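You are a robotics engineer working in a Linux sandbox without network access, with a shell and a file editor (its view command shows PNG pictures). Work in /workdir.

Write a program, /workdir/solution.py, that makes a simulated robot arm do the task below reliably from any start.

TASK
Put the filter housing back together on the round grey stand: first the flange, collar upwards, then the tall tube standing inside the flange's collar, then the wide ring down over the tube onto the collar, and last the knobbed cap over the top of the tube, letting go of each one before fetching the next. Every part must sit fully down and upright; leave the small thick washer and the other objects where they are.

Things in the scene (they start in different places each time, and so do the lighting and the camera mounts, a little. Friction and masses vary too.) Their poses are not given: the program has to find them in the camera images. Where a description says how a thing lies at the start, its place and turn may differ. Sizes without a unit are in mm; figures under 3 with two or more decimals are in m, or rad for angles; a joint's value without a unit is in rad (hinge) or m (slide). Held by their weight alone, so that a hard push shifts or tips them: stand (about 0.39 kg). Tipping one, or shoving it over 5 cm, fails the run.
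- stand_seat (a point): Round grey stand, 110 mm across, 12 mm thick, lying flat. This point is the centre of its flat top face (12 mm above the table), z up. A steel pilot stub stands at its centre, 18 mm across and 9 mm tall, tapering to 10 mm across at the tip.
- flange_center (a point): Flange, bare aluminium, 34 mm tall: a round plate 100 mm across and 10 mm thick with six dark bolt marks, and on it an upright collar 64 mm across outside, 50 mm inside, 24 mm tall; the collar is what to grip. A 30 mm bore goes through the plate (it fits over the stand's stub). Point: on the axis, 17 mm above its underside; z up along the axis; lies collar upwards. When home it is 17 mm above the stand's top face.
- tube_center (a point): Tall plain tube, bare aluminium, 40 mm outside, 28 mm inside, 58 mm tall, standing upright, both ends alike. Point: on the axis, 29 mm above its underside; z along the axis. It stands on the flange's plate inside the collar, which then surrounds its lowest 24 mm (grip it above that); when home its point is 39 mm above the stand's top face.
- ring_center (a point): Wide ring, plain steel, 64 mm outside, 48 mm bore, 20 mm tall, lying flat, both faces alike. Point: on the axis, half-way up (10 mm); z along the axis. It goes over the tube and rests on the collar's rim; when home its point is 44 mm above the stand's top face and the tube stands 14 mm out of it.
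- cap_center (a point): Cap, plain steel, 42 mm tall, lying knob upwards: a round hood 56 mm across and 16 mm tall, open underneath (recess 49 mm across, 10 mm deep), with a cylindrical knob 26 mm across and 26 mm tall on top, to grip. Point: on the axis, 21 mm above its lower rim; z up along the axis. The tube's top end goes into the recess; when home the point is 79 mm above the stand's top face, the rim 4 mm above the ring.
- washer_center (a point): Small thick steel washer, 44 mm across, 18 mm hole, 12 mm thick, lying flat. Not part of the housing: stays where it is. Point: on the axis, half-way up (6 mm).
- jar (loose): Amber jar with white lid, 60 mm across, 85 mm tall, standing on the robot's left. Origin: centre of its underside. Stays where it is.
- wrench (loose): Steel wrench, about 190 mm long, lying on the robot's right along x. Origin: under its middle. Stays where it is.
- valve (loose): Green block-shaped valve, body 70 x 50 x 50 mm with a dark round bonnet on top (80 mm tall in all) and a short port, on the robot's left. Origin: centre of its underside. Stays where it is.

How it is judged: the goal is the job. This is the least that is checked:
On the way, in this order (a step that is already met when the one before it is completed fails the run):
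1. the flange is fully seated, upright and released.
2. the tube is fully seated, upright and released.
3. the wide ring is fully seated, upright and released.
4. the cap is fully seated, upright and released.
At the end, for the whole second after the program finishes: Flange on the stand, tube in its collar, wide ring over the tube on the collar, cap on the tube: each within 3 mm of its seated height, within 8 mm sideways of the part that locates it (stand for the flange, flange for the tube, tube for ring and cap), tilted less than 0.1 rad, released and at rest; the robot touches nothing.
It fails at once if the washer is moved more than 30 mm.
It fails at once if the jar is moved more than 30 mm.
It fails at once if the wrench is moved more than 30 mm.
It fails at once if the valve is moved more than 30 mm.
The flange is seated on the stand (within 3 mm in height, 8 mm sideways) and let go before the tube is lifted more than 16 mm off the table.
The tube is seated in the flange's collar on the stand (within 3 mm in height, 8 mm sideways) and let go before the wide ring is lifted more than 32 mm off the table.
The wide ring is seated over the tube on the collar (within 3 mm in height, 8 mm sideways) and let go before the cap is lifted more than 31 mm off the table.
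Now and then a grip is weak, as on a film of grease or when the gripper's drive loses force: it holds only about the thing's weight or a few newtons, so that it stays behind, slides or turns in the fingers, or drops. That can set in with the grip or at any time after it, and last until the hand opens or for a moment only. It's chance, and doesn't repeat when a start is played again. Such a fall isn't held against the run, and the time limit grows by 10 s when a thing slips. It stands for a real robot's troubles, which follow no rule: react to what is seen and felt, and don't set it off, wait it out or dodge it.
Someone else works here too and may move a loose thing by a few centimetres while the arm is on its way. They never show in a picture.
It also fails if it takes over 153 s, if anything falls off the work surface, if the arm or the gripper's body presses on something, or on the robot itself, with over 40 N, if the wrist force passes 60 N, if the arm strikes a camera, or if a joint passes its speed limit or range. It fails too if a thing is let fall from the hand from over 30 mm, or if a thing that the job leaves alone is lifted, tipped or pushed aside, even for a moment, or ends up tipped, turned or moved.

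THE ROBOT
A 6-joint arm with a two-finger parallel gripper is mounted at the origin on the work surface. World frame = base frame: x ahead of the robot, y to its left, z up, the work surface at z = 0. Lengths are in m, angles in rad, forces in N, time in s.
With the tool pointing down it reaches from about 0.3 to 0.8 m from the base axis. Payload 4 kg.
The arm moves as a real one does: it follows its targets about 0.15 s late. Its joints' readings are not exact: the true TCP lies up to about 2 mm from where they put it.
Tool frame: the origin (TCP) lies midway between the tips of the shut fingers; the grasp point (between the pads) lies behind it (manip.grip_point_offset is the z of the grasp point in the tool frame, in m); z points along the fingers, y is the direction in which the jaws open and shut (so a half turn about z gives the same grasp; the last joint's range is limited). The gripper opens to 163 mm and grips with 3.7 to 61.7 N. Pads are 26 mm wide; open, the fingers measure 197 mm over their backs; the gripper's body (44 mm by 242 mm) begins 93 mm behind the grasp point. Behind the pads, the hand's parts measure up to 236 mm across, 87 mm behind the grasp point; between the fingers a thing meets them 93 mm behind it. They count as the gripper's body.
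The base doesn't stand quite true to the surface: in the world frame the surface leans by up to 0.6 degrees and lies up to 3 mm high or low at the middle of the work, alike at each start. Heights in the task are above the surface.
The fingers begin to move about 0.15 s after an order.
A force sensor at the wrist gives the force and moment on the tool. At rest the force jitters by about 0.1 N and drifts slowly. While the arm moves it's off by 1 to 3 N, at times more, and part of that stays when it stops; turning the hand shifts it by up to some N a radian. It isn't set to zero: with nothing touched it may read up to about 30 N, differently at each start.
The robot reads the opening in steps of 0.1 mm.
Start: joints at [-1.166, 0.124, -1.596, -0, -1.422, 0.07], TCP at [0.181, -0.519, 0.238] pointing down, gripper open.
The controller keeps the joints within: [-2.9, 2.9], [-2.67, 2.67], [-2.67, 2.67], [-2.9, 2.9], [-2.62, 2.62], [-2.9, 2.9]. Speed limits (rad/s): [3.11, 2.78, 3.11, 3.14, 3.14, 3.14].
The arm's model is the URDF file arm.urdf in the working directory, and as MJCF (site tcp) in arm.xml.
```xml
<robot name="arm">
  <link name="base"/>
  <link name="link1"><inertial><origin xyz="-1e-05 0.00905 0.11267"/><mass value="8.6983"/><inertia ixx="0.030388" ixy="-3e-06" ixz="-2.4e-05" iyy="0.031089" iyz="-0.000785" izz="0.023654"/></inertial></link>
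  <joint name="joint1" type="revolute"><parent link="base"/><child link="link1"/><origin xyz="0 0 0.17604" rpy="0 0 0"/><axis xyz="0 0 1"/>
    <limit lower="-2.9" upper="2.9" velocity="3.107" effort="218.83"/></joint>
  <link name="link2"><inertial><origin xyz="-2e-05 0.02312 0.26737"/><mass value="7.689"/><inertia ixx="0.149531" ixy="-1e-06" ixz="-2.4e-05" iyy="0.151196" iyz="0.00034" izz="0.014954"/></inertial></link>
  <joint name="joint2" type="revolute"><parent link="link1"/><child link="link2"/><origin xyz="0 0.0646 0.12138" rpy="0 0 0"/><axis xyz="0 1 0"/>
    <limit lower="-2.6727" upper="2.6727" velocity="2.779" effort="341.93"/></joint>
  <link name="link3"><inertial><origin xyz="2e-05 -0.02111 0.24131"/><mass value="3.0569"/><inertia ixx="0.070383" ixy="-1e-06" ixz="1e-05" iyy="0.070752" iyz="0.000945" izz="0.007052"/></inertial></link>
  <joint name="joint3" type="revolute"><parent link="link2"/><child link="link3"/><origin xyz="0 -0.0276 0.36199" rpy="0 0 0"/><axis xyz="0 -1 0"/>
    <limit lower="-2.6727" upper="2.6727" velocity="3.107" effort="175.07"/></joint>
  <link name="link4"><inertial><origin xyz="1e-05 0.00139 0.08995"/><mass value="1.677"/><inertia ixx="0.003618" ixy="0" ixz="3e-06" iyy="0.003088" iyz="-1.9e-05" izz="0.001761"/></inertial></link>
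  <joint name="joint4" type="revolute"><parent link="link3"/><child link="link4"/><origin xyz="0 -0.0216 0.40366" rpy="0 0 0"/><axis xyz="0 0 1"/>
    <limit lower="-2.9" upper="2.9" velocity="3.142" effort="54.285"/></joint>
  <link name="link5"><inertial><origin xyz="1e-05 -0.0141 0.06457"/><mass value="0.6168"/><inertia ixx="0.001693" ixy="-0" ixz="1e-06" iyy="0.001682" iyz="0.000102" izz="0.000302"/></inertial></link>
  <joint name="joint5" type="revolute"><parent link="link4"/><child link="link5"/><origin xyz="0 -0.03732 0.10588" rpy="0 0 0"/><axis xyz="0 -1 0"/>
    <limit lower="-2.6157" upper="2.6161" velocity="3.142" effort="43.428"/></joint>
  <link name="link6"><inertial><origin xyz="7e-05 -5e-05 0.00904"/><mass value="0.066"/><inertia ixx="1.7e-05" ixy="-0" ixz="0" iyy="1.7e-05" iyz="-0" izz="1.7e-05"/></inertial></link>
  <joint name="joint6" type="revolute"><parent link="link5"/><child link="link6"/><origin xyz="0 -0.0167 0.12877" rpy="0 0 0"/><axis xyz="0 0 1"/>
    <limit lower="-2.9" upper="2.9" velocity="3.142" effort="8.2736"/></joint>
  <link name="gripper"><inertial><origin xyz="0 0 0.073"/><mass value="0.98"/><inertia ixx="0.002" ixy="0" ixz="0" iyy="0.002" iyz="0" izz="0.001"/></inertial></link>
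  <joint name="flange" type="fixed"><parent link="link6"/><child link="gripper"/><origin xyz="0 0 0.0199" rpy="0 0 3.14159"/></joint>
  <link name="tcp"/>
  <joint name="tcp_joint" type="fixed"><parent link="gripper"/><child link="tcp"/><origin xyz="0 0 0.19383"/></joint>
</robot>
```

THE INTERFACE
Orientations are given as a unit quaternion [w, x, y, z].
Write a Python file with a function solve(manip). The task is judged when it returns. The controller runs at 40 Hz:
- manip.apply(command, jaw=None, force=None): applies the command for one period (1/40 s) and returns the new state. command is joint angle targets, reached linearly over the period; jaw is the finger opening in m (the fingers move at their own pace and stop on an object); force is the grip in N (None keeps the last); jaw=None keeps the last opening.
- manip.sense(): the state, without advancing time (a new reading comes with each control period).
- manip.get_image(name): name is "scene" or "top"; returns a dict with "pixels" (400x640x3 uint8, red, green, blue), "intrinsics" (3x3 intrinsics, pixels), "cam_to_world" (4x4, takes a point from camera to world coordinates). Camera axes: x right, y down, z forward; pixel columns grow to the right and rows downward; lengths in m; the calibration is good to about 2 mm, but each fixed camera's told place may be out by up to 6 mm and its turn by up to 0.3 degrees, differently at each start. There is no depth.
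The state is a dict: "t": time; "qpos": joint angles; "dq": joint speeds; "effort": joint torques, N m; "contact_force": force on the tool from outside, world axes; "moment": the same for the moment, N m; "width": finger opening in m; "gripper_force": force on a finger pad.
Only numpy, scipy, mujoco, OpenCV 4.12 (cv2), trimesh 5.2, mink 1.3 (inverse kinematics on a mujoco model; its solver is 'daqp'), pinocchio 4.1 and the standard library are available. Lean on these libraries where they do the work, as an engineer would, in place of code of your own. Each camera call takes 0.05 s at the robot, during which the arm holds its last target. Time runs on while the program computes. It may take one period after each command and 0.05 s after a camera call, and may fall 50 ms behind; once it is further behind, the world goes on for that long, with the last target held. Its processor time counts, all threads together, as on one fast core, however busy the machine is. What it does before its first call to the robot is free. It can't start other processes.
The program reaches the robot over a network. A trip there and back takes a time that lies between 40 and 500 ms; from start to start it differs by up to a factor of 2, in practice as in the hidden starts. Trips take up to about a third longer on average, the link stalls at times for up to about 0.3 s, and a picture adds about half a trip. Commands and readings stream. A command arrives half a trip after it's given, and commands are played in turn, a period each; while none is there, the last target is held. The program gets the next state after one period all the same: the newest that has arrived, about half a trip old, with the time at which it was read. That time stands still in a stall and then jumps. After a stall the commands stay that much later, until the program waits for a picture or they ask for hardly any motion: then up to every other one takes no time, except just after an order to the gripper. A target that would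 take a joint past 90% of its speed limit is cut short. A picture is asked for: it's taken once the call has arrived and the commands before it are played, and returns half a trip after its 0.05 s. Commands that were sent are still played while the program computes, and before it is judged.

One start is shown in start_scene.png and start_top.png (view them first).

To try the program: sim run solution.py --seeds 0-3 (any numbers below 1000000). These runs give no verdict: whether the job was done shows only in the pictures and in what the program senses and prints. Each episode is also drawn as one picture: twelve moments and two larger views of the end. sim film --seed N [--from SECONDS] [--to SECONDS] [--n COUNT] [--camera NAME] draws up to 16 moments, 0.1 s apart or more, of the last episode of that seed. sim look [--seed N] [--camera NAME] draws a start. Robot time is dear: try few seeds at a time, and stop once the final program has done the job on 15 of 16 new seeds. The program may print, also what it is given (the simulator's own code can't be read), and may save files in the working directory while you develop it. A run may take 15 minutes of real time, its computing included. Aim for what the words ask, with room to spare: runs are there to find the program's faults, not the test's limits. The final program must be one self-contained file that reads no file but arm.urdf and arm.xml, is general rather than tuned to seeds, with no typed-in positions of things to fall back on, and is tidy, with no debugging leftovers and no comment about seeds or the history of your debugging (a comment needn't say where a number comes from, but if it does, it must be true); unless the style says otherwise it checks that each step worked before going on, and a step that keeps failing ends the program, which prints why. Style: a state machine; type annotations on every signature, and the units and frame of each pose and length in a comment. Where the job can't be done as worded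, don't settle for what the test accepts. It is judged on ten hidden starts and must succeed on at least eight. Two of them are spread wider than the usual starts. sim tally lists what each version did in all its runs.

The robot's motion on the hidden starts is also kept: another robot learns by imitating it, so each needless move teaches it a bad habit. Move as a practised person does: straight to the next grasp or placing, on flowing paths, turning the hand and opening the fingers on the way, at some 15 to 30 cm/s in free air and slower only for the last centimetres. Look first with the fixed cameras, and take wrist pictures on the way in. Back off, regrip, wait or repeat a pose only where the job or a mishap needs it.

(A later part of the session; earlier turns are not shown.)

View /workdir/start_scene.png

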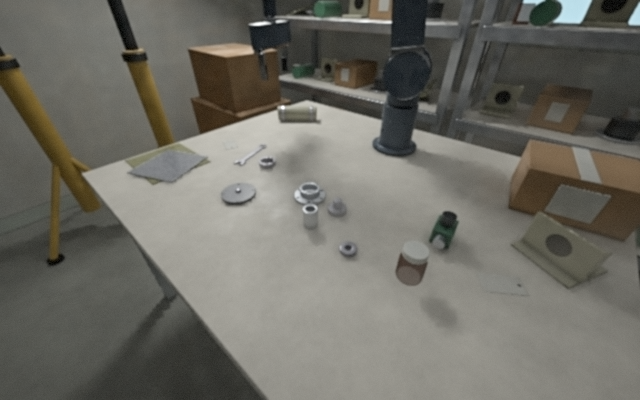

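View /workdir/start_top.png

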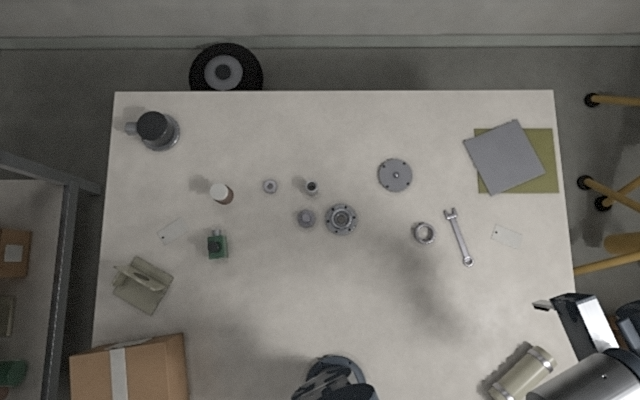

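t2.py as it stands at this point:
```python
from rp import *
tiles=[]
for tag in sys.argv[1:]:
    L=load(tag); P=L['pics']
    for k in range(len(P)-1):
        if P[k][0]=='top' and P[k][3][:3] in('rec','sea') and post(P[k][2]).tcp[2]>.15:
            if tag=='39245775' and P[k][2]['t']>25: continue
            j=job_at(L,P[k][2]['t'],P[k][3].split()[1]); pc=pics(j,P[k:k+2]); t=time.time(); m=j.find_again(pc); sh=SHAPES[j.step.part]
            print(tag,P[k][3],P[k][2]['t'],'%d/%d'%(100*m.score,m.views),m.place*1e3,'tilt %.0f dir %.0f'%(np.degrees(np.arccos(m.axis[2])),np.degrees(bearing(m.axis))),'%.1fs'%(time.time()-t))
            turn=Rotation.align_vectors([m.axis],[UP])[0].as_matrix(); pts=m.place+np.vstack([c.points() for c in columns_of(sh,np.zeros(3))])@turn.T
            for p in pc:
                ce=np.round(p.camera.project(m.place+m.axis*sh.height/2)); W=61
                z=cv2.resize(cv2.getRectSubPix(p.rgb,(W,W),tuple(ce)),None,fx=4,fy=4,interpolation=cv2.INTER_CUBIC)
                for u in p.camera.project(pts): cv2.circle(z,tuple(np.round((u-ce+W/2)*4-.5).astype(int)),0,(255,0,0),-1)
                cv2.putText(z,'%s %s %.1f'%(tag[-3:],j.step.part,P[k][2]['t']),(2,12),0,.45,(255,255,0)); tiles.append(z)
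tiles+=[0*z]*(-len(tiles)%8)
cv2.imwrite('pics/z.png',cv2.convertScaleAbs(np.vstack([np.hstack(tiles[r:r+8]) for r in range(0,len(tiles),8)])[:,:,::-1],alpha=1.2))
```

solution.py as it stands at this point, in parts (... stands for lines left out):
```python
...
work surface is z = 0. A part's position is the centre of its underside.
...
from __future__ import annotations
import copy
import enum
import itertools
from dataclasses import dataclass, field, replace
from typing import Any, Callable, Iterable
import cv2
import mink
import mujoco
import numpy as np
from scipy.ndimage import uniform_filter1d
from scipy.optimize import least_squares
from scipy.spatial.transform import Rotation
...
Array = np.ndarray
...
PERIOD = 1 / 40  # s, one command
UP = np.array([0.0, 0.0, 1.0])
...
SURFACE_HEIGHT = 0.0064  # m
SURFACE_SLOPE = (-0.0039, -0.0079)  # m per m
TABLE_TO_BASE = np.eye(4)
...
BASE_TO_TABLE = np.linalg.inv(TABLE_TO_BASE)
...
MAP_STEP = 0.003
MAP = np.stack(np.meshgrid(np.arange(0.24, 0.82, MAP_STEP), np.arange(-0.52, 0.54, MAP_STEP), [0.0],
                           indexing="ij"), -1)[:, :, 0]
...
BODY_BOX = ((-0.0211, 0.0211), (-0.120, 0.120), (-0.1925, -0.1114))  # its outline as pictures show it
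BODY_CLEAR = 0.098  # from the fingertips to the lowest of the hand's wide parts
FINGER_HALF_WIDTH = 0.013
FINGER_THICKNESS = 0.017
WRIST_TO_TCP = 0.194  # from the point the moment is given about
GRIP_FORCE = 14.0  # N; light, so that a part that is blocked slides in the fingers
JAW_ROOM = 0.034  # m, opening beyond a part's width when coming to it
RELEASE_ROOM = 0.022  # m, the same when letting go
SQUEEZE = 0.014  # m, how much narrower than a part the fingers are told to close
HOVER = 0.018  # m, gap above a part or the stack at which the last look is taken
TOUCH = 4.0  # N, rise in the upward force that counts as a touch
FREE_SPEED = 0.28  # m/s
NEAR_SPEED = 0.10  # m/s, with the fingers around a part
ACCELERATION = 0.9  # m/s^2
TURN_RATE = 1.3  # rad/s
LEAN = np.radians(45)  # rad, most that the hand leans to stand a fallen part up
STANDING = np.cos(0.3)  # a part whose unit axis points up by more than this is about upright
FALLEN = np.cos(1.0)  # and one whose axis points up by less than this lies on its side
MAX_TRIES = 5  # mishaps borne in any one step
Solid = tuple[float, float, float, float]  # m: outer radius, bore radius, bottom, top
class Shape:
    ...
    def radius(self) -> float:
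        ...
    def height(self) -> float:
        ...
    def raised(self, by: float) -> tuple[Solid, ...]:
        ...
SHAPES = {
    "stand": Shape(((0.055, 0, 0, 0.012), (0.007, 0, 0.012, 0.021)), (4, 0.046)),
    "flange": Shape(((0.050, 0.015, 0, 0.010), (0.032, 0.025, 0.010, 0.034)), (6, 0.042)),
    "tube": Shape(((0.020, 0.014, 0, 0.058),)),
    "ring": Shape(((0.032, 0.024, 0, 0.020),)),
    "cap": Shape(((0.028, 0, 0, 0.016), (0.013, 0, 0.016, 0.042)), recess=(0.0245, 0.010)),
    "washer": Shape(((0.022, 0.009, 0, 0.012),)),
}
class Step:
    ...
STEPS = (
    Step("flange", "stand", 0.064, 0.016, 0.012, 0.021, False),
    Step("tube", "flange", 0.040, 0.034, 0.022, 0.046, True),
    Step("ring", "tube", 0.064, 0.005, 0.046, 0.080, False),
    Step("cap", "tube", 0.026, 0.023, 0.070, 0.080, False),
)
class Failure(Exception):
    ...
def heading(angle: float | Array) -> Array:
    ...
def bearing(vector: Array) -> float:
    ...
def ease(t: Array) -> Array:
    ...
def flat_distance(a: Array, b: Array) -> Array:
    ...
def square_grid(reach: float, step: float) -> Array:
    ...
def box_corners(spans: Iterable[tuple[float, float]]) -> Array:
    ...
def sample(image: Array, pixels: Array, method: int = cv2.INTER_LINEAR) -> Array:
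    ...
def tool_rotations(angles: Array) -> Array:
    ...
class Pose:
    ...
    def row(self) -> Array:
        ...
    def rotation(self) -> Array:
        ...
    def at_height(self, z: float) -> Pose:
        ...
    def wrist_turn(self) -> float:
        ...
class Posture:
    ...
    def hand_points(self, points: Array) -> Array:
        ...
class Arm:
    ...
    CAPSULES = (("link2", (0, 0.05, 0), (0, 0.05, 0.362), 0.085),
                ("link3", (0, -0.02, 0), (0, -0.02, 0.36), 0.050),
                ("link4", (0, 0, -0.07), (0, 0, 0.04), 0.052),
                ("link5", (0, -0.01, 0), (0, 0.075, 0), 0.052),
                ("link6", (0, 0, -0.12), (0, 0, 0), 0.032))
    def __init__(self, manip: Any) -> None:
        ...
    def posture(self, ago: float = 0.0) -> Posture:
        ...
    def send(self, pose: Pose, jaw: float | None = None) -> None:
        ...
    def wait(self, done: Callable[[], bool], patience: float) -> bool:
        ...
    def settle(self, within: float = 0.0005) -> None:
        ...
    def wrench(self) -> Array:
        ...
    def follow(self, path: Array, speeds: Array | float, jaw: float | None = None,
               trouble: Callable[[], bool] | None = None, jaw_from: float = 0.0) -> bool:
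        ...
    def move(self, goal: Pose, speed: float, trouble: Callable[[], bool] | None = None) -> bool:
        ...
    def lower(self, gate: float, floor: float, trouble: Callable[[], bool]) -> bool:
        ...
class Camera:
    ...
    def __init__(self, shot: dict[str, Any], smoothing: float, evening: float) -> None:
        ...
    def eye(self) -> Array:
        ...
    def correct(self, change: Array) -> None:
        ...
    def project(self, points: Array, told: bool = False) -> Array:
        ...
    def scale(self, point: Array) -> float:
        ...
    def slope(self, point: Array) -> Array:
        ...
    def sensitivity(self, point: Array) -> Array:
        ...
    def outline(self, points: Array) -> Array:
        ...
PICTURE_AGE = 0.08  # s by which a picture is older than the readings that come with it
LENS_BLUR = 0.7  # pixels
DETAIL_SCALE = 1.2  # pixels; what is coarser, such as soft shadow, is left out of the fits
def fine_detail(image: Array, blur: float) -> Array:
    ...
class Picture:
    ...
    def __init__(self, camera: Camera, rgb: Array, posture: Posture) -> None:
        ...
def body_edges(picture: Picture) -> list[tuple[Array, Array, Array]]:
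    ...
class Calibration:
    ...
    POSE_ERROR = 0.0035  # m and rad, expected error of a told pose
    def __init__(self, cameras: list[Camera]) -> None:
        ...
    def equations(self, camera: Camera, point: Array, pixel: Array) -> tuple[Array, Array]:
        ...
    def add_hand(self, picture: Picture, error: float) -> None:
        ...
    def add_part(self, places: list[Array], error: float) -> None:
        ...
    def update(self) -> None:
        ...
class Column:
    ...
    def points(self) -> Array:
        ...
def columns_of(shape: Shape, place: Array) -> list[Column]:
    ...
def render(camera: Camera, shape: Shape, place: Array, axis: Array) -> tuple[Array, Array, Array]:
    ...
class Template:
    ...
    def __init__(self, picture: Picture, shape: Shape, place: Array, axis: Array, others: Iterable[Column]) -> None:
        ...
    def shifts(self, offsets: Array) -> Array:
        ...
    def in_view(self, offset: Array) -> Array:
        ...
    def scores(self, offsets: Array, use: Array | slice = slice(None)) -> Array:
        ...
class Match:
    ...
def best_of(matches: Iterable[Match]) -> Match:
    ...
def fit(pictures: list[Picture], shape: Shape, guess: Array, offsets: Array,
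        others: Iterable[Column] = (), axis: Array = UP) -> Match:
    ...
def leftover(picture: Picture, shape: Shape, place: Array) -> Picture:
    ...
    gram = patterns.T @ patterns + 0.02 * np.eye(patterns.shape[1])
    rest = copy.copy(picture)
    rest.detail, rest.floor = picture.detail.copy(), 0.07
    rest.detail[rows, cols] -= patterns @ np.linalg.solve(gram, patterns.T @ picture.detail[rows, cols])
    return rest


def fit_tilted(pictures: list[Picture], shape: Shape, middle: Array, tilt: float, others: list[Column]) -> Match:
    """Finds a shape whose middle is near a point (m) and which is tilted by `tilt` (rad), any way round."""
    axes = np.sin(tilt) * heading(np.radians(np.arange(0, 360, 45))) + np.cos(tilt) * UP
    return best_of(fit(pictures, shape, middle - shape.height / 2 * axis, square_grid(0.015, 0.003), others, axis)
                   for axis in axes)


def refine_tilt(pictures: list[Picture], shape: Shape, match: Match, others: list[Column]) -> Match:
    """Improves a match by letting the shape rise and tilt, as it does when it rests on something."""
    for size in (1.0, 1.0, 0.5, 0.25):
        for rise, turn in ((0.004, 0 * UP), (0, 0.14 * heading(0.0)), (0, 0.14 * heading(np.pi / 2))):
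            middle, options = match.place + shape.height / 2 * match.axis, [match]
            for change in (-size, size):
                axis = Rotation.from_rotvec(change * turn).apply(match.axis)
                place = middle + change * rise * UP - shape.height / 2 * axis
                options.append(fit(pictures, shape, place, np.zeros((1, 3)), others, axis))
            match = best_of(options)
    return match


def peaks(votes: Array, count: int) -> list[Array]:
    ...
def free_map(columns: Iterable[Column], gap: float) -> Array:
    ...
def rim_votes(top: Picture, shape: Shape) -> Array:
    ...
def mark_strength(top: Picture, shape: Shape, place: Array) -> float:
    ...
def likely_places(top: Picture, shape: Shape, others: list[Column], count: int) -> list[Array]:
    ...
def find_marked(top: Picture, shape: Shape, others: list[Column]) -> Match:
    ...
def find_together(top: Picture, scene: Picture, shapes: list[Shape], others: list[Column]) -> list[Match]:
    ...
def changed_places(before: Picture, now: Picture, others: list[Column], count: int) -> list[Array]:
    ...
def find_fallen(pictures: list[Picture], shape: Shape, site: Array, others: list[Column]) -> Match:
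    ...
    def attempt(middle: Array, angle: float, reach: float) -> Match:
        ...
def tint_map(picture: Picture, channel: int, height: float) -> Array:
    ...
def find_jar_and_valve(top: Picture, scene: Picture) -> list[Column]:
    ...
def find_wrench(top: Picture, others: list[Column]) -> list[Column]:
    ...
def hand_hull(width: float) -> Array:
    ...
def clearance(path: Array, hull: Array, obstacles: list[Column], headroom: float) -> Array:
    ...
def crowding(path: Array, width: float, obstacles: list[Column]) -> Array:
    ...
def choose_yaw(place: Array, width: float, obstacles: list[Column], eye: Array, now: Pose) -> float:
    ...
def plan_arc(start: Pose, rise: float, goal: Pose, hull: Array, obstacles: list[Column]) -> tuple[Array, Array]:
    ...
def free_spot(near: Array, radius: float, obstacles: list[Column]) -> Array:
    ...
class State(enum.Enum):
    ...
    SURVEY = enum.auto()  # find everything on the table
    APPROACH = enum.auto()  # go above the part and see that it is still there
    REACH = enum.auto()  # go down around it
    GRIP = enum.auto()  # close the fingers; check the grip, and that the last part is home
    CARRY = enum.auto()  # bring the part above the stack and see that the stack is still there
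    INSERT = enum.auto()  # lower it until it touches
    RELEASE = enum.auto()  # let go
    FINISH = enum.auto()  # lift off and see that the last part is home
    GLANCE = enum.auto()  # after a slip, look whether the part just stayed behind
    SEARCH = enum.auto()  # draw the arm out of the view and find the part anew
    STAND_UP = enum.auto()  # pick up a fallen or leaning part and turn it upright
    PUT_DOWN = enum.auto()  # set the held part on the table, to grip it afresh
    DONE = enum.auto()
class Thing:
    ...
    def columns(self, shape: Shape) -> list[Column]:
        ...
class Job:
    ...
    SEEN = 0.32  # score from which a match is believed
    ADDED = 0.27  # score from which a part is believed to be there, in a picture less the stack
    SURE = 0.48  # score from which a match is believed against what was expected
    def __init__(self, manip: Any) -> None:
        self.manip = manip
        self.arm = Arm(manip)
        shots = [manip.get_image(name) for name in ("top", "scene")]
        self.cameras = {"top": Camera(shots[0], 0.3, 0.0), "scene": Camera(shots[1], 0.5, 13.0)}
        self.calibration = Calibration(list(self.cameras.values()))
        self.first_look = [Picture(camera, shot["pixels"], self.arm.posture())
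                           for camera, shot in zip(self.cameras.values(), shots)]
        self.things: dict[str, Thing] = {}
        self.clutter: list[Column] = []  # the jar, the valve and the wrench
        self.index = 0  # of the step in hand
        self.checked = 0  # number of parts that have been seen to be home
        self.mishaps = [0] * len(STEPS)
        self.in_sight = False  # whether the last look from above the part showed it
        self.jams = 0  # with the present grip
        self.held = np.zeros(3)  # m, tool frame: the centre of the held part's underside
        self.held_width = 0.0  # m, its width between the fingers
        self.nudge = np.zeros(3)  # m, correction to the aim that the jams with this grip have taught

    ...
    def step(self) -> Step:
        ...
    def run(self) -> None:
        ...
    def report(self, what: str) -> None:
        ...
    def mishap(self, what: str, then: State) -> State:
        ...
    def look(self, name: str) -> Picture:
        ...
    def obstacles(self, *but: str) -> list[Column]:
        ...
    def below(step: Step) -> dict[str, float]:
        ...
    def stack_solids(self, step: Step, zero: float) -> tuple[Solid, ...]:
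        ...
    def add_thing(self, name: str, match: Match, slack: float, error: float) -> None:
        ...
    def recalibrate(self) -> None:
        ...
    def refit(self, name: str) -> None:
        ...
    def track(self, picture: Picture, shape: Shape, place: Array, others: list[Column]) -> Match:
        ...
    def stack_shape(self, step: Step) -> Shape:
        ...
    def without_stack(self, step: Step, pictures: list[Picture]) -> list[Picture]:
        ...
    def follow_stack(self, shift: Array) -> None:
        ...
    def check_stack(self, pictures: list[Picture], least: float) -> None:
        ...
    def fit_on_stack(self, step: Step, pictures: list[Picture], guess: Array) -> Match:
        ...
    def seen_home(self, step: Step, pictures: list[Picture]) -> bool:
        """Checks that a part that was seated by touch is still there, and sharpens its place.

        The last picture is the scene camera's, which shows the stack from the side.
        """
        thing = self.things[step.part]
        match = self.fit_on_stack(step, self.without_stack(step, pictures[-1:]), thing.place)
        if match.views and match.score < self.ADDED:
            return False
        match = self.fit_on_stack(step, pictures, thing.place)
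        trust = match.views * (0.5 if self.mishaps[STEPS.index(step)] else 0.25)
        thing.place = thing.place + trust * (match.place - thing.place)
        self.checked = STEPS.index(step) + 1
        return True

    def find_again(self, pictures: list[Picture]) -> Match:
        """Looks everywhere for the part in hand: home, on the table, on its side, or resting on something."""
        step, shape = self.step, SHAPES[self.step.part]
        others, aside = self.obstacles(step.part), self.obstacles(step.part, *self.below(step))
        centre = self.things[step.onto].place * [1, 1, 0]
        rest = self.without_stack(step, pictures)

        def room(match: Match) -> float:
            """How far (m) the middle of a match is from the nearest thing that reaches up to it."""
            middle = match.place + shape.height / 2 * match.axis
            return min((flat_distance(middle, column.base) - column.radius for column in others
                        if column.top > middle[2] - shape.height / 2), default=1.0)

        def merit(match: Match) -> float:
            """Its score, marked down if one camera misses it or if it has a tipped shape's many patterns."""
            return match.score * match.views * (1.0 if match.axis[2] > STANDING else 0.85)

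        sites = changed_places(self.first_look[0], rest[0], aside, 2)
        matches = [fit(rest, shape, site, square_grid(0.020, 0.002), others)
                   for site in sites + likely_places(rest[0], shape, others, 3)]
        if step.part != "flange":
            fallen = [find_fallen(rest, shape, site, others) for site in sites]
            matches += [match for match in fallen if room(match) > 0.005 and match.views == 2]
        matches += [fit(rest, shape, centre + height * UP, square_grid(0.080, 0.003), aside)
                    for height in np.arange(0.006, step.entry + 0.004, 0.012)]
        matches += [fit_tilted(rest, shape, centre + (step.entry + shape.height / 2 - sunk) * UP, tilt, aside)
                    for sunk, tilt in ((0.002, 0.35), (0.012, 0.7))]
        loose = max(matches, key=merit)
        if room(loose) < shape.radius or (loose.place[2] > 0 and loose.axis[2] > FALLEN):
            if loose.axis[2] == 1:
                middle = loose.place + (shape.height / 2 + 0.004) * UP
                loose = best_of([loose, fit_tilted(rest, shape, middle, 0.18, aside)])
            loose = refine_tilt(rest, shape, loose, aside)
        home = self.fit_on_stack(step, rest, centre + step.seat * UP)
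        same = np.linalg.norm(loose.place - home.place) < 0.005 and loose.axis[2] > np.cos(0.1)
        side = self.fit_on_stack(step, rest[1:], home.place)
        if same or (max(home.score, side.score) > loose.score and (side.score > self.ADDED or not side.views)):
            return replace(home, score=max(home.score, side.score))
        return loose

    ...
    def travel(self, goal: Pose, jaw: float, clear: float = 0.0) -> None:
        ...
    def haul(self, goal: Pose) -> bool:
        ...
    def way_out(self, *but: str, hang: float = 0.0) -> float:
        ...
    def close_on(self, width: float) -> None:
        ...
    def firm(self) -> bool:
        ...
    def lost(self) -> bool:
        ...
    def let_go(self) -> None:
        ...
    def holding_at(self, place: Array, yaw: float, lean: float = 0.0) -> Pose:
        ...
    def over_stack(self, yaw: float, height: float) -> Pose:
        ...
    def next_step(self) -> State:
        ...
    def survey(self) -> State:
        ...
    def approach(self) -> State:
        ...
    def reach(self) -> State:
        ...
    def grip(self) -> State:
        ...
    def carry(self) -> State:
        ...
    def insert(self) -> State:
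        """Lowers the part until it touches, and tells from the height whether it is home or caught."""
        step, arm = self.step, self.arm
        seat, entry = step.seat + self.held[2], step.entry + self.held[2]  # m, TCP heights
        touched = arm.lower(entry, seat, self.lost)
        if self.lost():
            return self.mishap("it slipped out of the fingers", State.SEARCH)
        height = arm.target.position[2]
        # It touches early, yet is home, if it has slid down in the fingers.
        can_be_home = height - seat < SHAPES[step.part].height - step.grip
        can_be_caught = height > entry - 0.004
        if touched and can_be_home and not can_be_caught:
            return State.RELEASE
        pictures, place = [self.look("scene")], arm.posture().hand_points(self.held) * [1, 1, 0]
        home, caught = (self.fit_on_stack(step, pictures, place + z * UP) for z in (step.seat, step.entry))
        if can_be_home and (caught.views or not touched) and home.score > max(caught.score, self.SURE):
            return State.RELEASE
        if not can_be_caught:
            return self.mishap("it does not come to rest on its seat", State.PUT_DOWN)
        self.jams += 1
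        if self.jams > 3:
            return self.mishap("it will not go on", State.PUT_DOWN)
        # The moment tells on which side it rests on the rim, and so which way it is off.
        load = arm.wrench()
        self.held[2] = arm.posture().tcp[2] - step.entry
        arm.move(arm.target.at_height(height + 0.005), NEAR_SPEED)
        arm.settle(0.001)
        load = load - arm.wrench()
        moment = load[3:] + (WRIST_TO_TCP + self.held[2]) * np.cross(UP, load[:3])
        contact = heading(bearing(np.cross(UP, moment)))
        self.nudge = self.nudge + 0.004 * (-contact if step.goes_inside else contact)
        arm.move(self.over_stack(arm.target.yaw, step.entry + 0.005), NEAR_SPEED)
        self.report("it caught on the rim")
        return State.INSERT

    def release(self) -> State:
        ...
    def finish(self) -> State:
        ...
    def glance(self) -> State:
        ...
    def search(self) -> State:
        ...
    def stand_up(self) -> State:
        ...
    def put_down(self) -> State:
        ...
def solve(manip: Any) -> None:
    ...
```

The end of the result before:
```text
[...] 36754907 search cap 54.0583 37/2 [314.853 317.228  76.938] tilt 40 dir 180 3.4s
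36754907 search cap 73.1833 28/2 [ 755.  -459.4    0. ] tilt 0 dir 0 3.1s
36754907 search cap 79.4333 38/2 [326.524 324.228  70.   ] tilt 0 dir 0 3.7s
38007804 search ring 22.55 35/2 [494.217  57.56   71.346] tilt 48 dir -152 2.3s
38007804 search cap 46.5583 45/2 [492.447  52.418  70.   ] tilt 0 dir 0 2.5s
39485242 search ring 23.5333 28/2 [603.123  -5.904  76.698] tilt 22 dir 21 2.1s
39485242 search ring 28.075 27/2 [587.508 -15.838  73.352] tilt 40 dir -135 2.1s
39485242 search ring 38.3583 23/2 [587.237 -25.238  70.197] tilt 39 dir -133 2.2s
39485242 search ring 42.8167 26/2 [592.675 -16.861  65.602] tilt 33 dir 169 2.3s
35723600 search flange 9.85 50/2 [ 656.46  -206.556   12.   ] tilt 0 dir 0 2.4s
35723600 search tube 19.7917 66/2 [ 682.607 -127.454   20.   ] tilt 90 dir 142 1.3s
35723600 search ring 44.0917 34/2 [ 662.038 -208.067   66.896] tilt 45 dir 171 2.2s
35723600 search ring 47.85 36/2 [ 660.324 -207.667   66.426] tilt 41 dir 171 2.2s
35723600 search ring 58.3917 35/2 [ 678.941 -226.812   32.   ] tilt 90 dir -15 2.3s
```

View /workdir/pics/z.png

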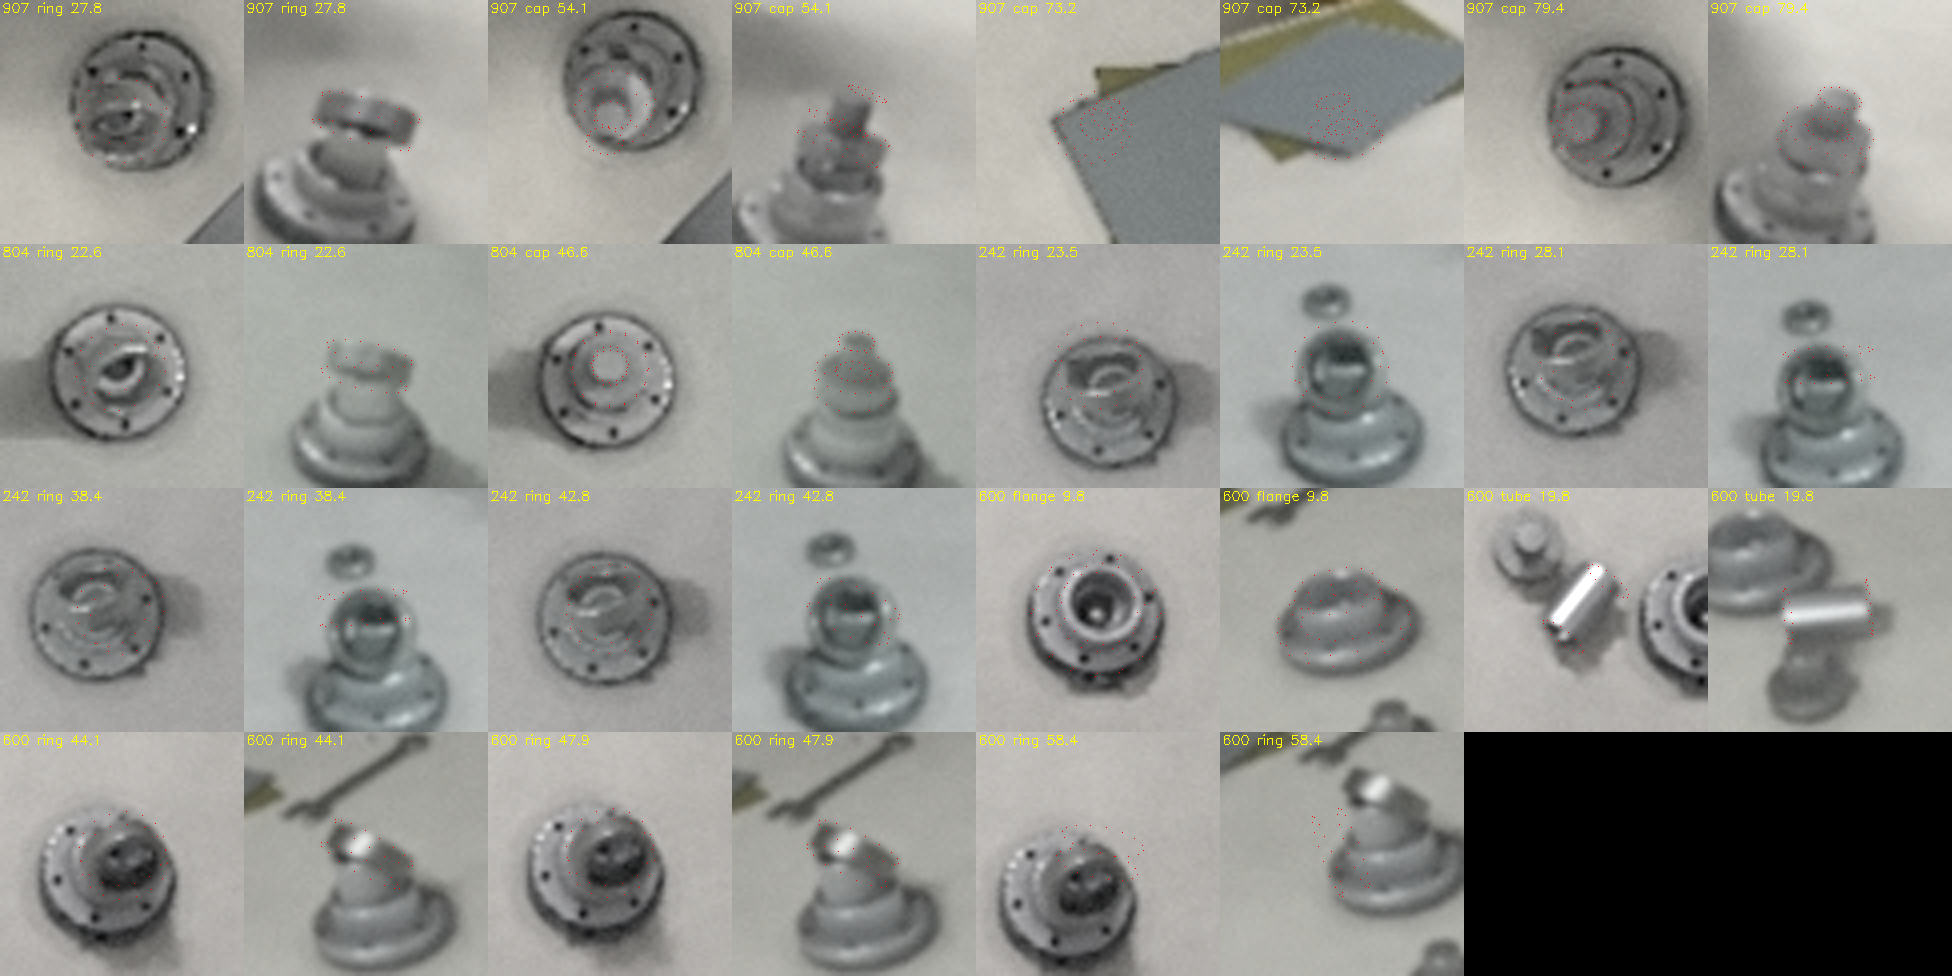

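```bash
cd /workdir; python - <<'E'
s=open('solution.py').read()
def cut(a,b,new):
    global s
    i=s.index(a); j=s.index(b,i) if b else len(s); s=s[:i]+new+s[j:]
def rep(a,b):
    global s
    assert a in s,a
    s=s.replace(a,b)
cut("def fit_tilted(","def refine_tilt(",'''def fit_tilted(pictures: list[Picture], shape: Shape, guess: Array, tilt: float, others: list[Column]) -> Match:
    """Finds a shape that is near a place (m) and is tilted by `tilt` (rad), any way round."""
    axes = np.sin(tilt) * heading(np.radians(np.arange(0, 360, 30))) + np.cos(tilt) * UP
    offsets = square_grid(0.003 + 0.15 * shape.height, 0.002)
    return best_of(fit(pictures, shape, guess, offsets, others, axis) for axis in axes)


''')
rep('''        matches += [fit_tilted(rest, shape, centre + (step.entry + shape.height / 2 - sunk) * UP, tilt, aside)
                    for sunk, tilt in ((0.002, 0.35), (0.012, 0.7))]''','''        matches += [fit_tilted(rest, shape, centre + height * UP, tilt, aside)  # cocked on the rim
                    for height, tilt in ((step.entry - 0.002, 0.35), ((step.seat + 2 * step.entry) / 3, 0.7))]''')
rep('''                middle = loose.place + (shape.height / 2 + 0.004) * UP
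                loose = best_of([loose, fit_tilted(rest, shape, middle, 0.18, aside)])''','''                loose = best_of([loose, fit_tilted(rest, shape, loose.place + 0.004 * UP, 0.18, aside)])''')
rep('''        sites = changed_places(self.first_look[0], rest[0], aside, 2)
        matches = [fit(rest, shape, site, square_grid(0.020, 0.002), others)
                   for site in sites + likely_places(rest[0], shape, others, 3)]
''','''        sites = changed_places(self.first_look[0], rest[0], aside, 3)
        matches = [fit(rest, shape, site, square_grid(0.024, 0.002), others)
                   for site in (*sites, self.things[step.part].place * [1, 1, 0])]
''')
rep("for site in sites]\n            matches +=","for site in sites[:2]]\n            matches +=")
rep("if match.views and match.score < self.ADDED:","if match.views and match.score < (self.ADDED / 2 if self.felt_home else self.ADDED):")
rep("        self.jams = 0  # with","        self.felt_home = False  # whether the last part touched down just where its seat should be\n        self.jams = 0  # with")
rep("        # It touches early, yet","        self.felt_home = touched and abs(height - seat) < 0.002\n        # It touches early, yet")
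open('solution.py','w').write(s)
E
export OPENBLAS_NUM_THREADS=1; python t2.py 36754907 38007804 39485242 35723600 39739225 37092049 | cut -c1-110
```

View /workdir/pics/z.png

```text
36754907 search ring 27.7917 43/2 [319.13  324.223  67.79 ] tilt 41 dir -166 2.2s
36754907 search cap 54.0583 41/2 [320.073 318.981  74.744] tilt 25 dir -162 3.5s
36754907 search cap 73.1833 25/2 [313.524 335.228  72.667] tilt 40 dir 180 3.5s
36754907 search cap 79.4333 38/2 [326.524 324.228  70.   ] tilt 0 dir 0 3.4s
38007804 search ring 22.55 40/2 [489.259  53.618  67.52 ] tilt 47 dir -154 2.4s
38007804 search cap 46.5583 45/2 [492.447  52.418  70.   ] tilt 0 dir 0 2.7s
39485242 search ring 23.5333 23/2 [ 782.  -499.6    0. ] tilt 0 dir 0 1.9s
39485242 search ring 28.075 28/2 [592.552 -19.194  64.667] tilt 40 dir 30 2.4s
39485242 search ring 38.3583 21/2 [ 780.8 -499.     0. ] tilt 0 dir 0 1.9s
39485242 search ring 42.8167 23/2 [ 780.8 -517.8    0. ] tilt 0 dir 0 1.9s
35723600 search flange 9.85 50/2 [ 656.46  -206.556   12.   ] tilt 0 dir 0 2.8s
35723600 search tube 19.7917 66/2 [ 682.607 -127.454   20.   ] tilt 90 dir 142 1.5s
35723600 search ring 44.0917 34/2 [ 663.276 -206.402   70.656] tilt 48 dir 175 2.4s
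35723600 search ring 47.85 35/2 [ 663.276 -206.467   73.715] tilt 49 dir 172 2.3s
35723600 search ring 58.3917 35/2 [ 678.941 -226.812   32.   ] tilt 90 dir -15 2.3s
39739225 search flange 9.6083 53/2 [569.215 128.533  13.037] tilt 11 dir -84 3.0s
39739225 search tube 32.5167 59/2 [611.946  71.193  20.   ] tilt 90 dir 52 1.6s
39739225 search ring 53.3583 35/2 [593.415  43.443   0.   ] tilt 0 dir 0 1.9s
39739225 search ring 61.6167 37/2 [586.6 110.8   0. ] tilt 0 dir 0 2.3s
39739225 search cap 77.125 71/2 [621.895  14.647  32.249] tilt 120 dir 120 2.8s
37092049 search flange 9.1083 54/2 [ 505.276 -167.133   11.531] tilt 18 dir 107 2.8s
37092049 search flange 16.1417 51/2 [ 503.81 -163.26   10.  ] tilt 10 dir 90 2.6s
37092049 search tube 39.8333 58/2 [ 564.434 -158.155   20.   ] tilt 90 dir 125 1.4s
37092049 search ring 65.9083 51/2 [ 507.  -119.2    0. ] tilt 0 dir 0 1.6s
37092049 search cap 80.75 56/2 [ 616. -123.    0.] tilt 0 dir 0 2.2s
```

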